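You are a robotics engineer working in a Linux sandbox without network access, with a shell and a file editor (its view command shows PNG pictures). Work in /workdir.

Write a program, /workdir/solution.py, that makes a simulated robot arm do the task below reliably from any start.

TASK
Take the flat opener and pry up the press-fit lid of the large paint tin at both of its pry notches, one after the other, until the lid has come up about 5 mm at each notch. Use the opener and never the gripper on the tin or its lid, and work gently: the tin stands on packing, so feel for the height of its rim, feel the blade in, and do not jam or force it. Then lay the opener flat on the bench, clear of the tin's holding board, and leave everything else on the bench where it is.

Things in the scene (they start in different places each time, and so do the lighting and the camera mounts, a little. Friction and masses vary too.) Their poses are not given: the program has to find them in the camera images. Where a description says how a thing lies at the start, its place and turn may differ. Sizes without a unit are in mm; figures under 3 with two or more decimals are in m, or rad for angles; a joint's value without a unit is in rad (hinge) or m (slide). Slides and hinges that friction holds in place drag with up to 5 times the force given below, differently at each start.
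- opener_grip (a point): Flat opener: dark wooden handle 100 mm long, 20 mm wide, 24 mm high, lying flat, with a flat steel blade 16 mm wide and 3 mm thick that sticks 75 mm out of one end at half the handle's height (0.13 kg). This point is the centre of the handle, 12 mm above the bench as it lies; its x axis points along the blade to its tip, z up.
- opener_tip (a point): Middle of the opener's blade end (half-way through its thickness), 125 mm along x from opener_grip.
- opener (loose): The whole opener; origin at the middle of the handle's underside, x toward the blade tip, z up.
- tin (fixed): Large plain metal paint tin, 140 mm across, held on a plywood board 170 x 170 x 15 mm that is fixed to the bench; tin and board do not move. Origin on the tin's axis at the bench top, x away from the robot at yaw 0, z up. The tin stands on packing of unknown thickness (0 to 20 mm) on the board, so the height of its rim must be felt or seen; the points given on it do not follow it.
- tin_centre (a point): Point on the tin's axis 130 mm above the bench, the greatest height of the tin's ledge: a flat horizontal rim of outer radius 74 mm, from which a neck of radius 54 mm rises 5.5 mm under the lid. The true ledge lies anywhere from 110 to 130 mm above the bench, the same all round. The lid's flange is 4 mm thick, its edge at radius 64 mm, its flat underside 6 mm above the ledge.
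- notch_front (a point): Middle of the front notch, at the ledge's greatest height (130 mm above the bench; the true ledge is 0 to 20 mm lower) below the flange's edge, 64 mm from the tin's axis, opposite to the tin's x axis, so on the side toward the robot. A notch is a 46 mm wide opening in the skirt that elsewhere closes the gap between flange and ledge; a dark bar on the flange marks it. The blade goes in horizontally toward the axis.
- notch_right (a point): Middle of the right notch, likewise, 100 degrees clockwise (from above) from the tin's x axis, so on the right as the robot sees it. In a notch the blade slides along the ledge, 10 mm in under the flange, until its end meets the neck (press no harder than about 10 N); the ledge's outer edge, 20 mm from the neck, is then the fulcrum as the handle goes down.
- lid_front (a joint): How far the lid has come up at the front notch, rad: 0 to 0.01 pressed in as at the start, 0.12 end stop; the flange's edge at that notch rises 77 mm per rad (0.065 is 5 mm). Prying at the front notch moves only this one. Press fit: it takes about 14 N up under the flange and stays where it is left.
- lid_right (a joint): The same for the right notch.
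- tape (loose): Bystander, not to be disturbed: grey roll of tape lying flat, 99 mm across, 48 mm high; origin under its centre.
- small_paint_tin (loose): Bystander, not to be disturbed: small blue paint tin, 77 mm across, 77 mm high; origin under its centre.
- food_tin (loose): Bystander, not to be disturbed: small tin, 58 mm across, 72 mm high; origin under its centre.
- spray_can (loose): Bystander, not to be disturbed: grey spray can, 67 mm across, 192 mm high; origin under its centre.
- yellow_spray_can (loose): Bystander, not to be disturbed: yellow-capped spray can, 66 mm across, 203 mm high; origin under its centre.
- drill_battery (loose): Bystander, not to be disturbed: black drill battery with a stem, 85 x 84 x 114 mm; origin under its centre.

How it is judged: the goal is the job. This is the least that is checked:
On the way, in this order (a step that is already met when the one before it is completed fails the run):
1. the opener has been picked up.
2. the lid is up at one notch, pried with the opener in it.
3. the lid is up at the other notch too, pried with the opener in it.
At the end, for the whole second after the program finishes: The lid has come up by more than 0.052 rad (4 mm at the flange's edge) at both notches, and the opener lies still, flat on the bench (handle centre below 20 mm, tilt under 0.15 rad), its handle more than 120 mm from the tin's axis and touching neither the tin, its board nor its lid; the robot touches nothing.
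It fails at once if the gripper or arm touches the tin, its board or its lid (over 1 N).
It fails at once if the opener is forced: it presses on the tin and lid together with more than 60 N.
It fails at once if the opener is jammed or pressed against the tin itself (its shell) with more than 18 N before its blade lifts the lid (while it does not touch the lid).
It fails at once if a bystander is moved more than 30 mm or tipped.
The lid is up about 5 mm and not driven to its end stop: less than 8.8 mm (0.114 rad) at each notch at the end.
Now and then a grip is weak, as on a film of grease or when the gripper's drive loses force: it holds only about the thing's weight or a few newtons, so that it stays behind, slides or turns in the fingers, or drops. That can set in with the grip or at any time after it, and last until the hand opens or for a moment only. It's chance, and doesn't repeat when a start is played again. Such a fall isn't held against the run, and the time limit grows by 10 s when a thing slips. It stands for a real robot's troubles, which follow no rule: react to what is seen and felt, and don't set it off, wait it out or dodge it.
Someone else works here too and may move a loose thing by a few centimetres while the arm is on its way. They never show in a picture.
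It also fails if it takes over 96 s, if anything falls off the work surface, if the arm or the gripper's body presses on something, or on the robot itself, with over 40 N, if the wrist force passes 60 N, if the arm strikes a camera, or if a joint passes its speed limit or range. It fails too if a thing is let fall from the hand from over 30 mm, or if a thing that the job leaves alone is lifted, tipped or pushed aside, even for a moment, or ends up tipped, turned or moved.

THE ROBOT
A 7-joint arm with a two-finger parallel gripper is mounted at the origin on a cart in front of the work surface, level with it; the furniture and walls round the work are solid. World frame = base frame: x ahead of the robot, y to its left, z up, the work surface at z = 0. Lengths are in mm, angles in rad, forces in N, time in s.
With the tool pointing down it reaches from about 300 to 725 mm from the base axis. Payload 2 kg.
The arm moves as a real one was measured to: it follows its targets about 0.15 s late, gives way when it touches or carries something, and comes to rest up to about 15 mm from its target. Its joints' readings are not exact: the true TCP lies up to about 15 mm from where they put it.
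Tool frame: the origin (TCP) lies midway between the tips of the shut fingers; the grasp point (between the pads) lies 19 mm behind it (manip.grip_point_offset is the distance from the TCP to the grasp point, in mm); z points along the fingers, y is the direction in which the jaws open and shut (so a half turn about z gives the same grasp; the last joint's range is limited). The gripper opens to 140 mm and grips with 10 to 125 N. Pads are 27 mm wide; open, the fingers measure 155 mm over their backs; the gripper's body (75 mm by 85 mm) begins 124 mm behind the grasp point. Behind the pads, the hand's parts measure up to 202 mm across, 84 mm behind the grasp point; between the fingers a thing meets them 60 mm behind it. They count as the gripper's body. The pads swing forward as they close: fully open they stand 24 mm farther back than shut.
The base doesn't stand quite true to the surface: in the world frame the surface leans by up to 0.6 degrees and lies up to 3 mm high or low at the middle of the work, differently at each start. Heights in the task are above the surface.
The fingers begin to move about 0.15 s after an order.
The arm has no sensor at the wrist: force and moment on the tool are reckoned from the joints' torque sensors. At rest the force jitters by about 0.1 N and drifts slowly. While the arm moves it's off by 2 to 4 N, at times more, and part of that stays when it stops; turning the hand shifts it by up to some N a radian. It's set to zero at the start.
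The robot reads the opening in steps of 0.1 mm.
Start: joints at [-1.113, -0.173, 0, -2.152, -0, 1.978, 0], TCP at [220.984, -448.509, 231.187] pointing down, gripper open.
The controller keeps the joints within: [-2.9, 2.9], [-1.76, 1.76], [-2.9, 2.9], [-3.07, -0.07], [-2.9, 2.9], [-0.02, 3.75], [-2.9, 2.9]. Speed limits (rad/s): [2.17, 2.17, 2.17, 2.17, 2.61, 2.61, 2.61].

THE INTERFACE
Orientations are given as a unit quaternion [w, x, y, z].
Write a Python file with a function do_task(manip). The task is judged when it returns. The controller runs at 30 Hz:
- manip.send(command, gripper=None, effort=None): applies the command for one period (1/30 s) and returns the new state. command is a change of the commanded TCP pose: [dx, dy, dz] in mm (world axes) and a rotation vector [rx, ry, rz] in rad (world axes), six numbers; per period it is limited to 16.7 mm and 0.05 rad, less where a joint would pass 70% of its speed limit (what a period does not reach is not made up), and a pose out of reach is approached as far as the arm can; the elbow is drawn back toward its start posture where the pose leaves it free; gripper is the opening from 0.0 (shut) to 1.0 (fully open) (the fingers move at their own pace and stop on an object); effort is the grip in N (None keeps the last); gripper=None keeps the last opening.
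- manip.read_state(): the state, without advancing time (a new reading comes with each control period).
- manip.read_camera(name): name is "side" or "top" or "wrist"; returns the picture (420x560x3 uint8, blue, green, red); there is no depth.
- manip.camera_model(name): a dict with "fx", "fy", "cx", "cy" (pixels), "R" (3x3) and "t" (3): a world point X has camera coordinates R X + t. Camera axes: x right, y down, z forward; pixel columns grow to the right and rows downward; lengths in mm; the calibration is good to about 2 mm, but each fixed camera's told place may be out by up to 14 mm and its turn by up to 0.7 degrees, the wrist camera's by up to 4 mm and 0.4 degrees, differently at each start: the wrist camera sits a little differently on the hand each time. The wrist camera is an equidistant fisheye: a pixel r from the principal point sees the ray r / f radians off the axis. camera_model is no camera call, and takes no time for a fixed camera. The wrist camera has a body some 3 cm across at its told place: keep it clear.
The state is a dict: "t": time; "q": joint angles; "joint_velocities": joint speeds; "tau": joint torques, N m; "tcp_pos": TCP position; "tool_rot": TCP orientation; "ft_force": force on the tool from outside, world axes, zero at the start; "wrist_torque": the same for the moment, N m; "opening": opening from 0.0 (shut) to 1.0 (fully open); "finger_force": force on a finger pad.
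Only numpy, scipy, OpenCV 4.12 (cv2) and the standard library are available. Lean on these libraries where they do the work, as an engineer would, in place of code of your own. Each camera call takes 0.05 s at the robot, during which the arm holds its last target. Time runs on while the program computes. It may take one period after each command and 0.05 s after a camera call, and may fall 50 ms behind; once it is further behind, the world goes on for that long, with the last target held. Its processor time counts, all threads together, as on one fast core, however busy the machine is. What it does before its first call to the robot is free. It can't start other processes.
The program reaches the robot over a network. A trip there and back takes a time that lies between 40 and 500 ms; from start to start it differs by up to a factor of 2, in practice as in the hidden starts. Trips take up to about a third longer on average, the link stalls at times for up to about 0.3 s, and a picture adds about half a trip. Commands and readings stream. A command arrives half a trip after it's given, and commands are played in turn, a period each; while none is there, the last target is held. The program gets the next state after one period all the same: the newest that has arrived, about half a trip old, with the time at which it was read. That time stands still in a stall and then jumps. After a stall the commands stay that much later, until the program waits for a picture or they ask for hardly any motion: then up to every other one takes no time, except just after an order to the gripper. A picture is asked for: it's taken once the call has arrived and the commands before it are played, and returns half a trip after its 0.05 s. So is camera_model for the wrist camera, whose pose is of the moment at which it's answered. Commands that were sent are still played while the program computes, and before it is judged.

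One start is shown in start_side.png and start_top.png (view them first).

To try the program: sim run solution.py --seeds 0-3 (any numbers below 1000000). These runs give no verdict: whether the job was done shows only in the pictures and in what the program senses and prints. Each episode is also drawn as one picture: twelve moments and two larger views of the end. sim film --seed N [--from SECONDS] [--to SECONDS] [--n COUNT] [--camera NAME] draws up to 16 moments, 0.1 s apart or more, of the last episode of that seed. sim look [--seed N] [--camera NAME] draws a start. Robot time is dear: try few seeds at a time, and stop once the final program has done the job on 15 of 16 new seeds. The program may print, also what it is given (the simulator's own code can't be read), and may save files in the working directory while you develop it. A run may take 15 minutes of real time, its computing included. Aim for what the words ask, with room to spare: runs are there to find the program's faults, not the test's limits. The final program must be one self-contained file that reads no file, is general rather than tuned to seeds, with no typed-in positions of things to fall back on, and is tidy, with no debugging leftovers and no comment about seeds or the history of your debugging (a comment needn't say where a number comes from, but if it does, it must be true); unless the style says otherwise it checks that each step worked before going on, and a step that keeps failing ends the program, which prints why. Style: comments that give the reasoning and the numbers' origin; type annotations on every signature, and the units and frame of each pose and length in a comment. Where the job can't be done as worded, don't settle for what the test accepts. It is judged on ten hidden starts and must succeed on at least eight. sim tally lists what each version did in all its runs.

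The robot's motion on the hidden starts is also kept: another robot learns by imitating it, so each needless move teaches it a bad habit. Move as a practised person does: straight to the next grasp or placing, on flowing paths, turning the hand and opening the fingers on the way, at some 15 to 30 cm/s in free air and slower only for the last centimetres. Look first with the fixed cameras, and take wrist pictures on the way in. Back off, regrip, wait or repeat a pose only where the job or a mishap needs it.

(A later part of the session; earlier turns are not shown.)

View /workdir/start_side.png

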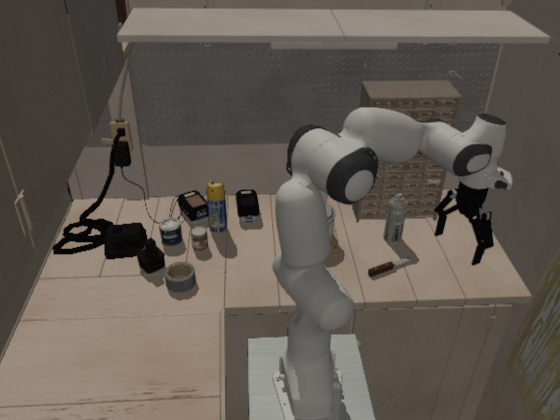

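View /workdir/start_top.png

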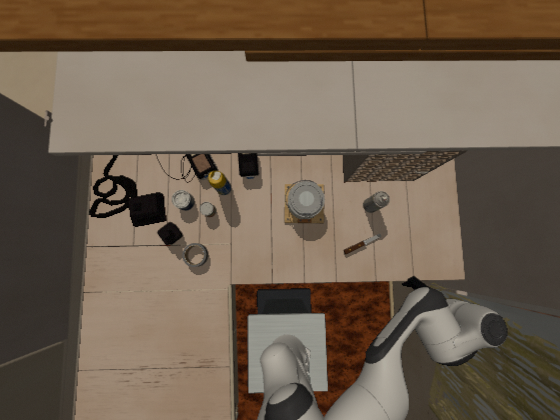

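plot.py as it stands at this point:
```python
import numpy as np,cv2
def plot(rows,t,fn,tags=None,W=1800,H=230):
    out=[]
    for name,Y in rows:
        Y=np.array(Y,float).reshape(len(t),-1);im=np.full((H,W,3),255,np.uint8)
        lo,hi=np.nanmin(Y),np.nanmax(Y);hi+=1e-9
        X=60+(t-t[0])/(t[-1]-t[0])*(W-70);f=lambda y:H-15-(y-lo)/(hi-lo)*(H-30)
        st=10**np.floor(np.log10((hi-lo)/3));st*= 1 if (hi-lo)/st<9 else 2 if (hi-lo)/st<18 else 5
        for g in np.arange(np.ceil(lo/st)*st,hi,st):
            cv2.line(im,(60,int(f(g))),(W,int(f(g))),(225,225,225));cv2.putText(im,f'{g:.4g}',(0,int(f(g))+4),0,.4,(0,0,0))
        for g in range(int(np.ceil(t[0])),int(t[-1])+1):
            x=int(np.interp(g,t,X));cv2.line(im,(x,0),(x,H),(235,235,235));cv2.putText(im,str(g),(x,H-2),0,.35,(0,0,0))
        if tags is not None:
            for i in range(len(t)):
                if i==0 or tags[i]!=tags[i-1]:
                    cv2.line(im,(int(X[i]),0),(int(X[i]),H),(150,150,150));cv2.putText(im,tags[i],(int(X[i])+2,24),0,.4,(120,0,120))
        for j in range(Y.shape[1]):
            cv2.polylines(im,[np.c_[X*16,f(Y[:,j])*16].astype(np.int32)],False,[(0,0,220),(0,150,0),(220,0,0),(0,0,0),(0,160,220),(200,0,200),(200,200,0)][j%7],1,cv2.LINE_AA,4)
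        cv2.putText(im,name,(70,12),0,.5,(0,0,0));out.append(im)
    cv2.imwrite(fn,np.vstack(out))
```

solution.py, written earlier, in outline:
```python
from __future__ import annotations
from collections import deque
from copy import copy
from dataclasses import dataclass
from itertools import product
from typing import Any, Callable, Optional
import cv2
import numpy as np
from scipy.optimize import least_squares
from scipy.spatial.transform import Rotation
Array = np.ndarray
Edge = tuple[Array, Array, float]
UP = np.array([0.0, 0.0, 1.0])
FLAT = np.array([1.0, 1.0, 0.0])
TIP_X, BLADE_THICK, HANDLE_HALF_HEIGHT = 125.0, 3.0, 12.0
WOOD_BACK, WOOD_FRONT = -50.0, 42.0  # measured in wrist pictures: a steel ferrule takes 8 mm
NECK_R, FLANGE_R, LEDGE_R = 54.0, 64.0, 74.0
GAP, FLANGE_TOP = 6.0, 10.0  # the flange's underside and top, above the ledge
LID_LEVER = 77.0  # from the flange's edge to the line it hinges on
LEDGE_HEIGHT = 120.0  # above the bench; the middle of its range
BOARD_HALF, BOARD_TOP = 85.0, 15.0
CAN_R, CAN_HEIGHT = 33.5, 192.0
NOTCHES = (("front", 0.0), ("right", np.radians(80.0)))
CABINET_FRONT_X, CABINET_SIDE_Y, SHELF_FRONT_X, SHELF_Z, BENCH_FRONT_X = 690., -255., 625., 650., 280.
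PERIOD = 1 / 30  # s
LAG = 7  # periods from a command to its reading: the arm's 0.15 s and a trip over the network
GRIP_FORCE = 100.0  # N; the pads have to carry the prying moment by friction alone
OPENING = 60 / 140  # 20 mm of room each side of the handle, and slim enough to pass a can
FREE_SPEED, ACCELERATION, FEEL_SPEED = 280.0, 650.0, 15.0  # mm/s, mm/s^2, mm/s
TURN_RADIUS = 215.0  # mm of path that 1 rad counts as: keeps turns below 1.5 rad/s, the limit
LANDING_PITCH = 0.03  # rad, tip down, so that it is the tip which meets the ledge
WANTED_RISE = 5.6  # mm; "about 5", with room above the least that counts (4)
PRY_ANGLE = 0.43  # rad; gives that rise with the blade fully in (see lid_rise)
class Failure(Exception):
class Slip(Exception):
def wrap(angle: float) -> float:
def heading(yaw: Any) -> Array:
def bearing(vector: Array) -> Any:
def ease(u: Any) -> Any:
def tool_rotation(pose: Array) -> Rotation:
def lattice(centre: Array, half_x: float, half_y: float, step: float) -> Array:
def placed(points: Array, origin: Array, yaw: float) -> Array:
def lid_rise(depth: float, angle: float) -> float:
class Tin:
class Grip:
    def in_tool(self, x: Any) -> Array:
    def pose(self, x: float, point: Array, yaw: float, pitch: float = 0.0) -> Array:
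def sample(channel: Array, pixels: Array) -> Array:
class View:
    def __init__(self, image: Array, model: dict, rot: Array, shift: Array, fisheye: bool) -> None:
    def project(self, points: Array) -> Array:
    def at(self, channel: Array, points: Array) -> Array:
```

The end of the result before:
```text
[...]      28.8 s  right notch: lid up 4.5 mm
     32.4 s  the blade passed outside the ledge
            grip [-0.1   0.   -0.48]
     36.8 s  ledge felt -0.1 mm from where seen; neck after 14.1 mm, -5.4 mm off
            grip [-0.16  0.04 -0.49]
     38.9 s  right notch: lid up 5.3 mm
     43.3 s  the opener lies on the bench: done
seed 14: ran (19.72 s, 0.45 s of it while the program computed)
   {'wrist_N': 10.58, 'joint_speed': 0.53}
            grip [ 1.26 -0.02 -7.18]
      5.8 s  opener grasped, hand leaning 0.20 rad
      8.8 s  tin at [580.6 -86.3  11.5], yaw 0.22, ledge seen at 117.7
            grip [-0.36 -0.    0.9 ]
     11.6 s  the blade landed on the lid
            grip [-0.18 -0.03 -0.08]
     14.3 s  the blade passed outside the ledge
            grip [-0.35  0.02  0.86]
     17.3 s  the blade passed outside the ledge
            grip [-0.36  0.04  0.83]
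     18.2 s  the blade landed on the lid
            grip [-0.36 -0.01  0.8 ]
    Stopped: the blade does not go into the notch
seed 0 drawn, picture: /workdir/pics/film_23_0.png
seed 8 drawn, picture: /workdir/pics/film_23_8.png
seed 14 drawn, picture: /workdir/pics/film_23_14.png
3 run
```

```bash
cd /workdir; cat > v2.py <<'E'
from plot import *;from solution import *;import pickle,sys
s,t0,t1=sys.argv[1],float(sys.argv[2]),float(sys.argv[3])
L,P,J=pickle.load(open(f'd/r{s}.pk','rb'));L=[l for l in L if t0<=l['t']<=t1];g=lambda k:np.array([l[k] for l in L]);t=g('t')
R=Rotation.from_quat(g('tool_rot'),scalar_first=True);tip=g('tcp_pos')+R.apply(g('focus'));go=g('goal');gt=go[:,:3]+tool_rotation(go).apply(g('focus'))
T=J['tin'];h=heading(go[:,3]);l=heading(go[:,3]+np.pi/2);d=lambda v:np.c_[(v*h).sum(1),(v*l).sum(1),v[:,2]]
o=np.r_[T['base'][:2],T['ledge']+1.5];a,b=d(tip-o),d(gt-o)
F=g('ft_force');e=R.as_euler('ZYX')
plot([('radius meas,goal',np.clip(-np.c_[a[:,0],b[:,0]],40,100)),('height meas,goal; lateral',np.clip(np.c_[a[:,2],b[:,2],a[:,1]],-12,30)),('lean',np.c_[e[:,1],go[:,4]]),('F in,left,up',d(F)),('trim',d(g('trim'))),('M',d(g('wrist_torque')))],t,'m.png',g('tag'))
E
python3 v2.py 8 10 30
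```

View /workdir/m.png

View /workdir/pics/film_23_0.png

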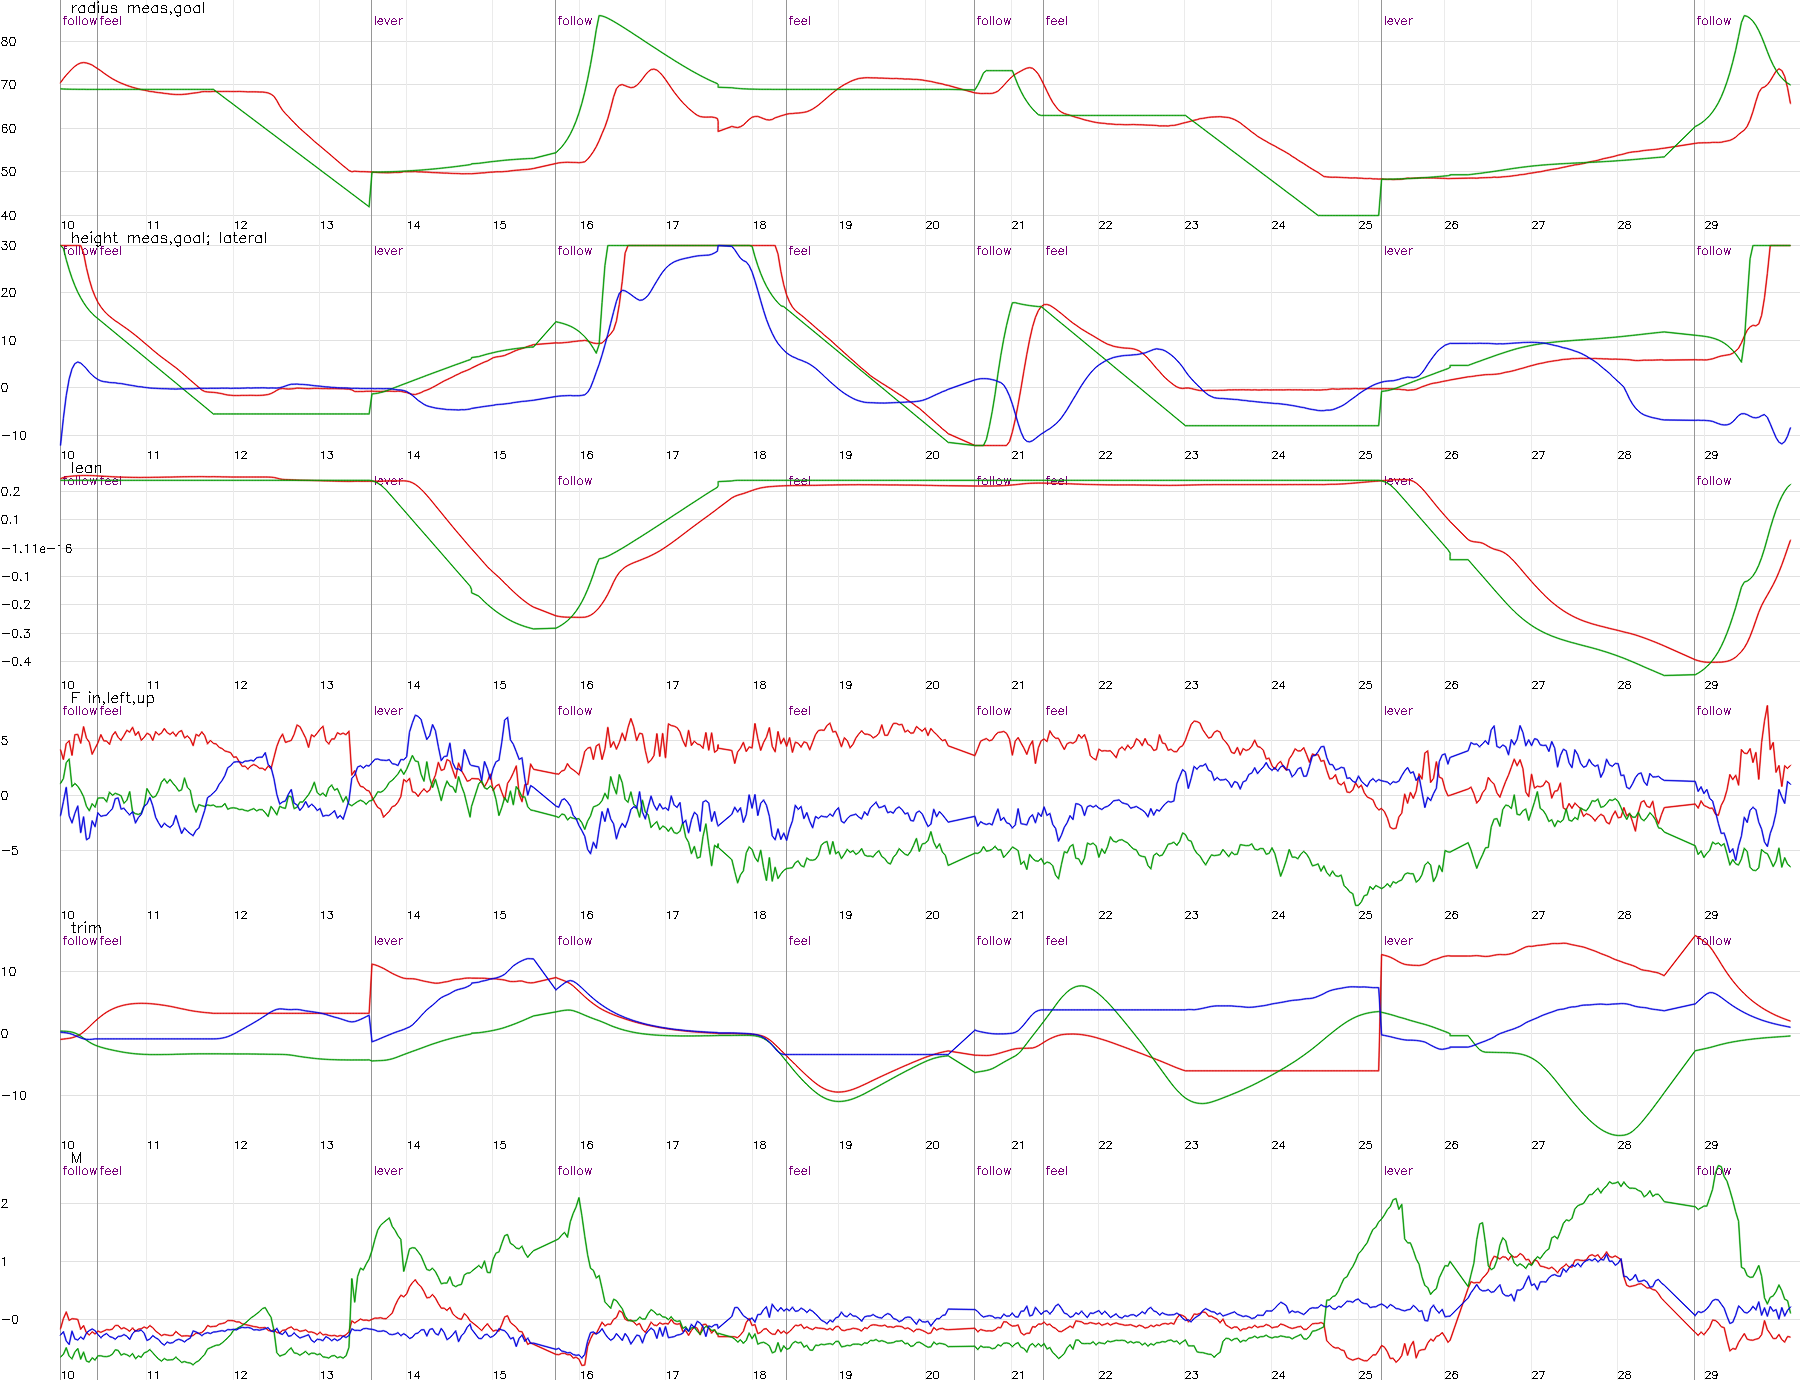

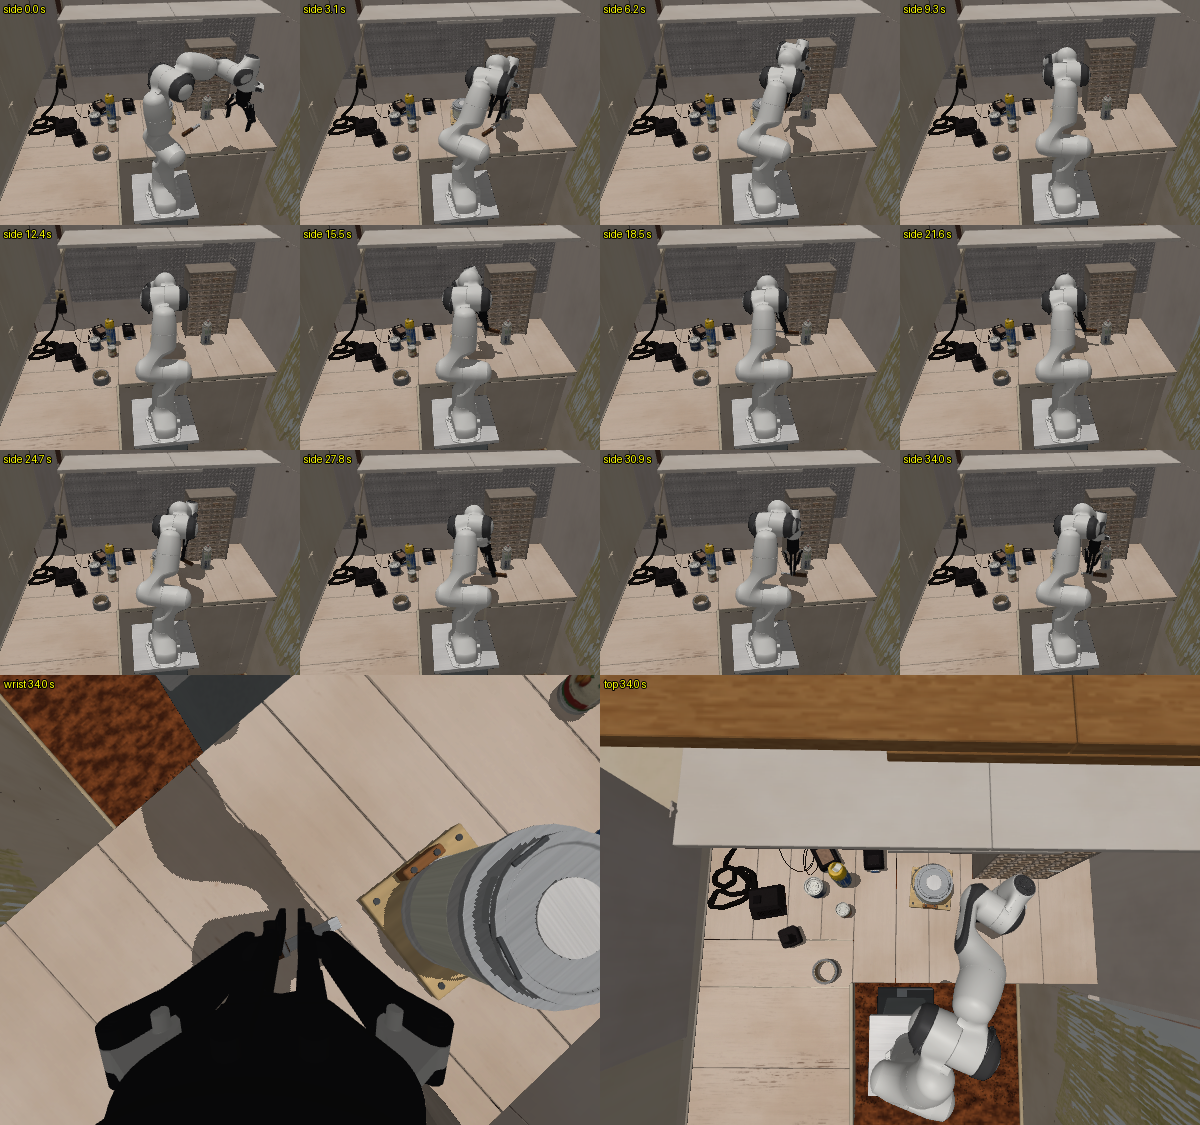

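```bash
cd /workdir; cat > t8.py <<'E'
from solution import *;import pickle,sys,solution as S
np.set_printoptions(precision=2,suppress=True)
def W(p,J):
    R=Rotation.from_quat(p[3]['tool_rot'],scalar_first=True);rot=J['mr']@R.inv().as_matrix();return View(p[1],J['lens'],rot,J['ms']-rot@p[3]['tcp_pos'],True)
if __name__=='__main__':
  o=[]
  for s in (0,8,14):
    L,P,J=pickle.load(open(f'd/r{s}.pk','rb'));T=Tin(**J['tin'])
    for p in P:
        if p[0]!='wrist':continue
        w=W(p,J);x=Rotation.from_quat(p[3]['tool_rot'],scalar_first=True).apply([1,0,0]);y=bearing(x)
        if p[4]=='close_on_handle':print(s,'close',p[3]['tcp_pos'],[l for l in L if l['t']<=p[3]['t']][-1]['goal'])
        if p[4]=='sight_opener':
            m,yy=find_handle(w,p[3]['tcp_pos']*FLAT+28*UP,125,T);y+=wrap(2*(yy-y))/2;q=fit_handle(w,np.r_[(m+4*heading(y))[:2],18,y],38);print(s,q)
            im=cv2.resize(p[1][100:360,200:340],None,fx=4,fy=4,interpolation=cv2.INTER_CUBIC)
            for pt in w.project(placed(np.array([[-50,0,9],[42,0,12],[50,0,12],[125,8,1.5],[125,-8,1.5]]),q[:3],q[3])): cv2.circle(im,tuple((((pt-[200,100])*4+1.5)*16).astype(int)),30,(0,0,255),-1,cv2.LINE_AA,4)
            o.append(im)
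        if p[4] in('do_task','measure_tin'):print(s,p[4],fit_tin(w,T))
  cv2.imwrite('m2.png',np.hstack(o)[:,:2240])
E
python3 t8.py; python3 v2.py 14 10 20
```

View /workdir/m2.png

View /workdir/m.png

```text
0 [ 474.   -246.33   15.66   -0.92]
0 close [ 490.4  -267.95   15.32] [ 491.38 -268.26   12.31   -0.92    0.36]
0 measure_tin Tin(base=array([664.91, -97.92,   3.55]), yaw=np.float64(-0.06612795056988412), ledge=np.float64(120.26476800894903))
0 [ 546.61 -330.39   19.2     1.3 ]
0 do_task Tin(base=array([663.95, -94.91,   3.55]), yaw=np.float64(-0.09543524471161835), ledge=np.float64(126.2139087466394))
8 [ 631.04 -181.93   17.31   -2.35]
8 close [ 617.96 -196.78   15.15] [ 615.91 -195.03   12.24   -2.35    0.22]
8 measure_tin Tin(base=array([593.72,  91.38,   5.29]), yaw=np.float64(0.33783296095433685), ledge=np.float64(112.45761429389484))
8 [ 656.05 -142.91   20.97    1.75]
8 do_task None
14 [ 465.93 -430.78   23.      1.93]
14 close [ 459.97 -413.55   22.23] [ 458.93 -411.87   18.41    1.93    0.22]
14 measure_tin Tin(base=array([580.63, -86.52,  11.47]), yaw=np.float64(0.21551958765320206), ledge=np.float64(117.97168919147867))
```

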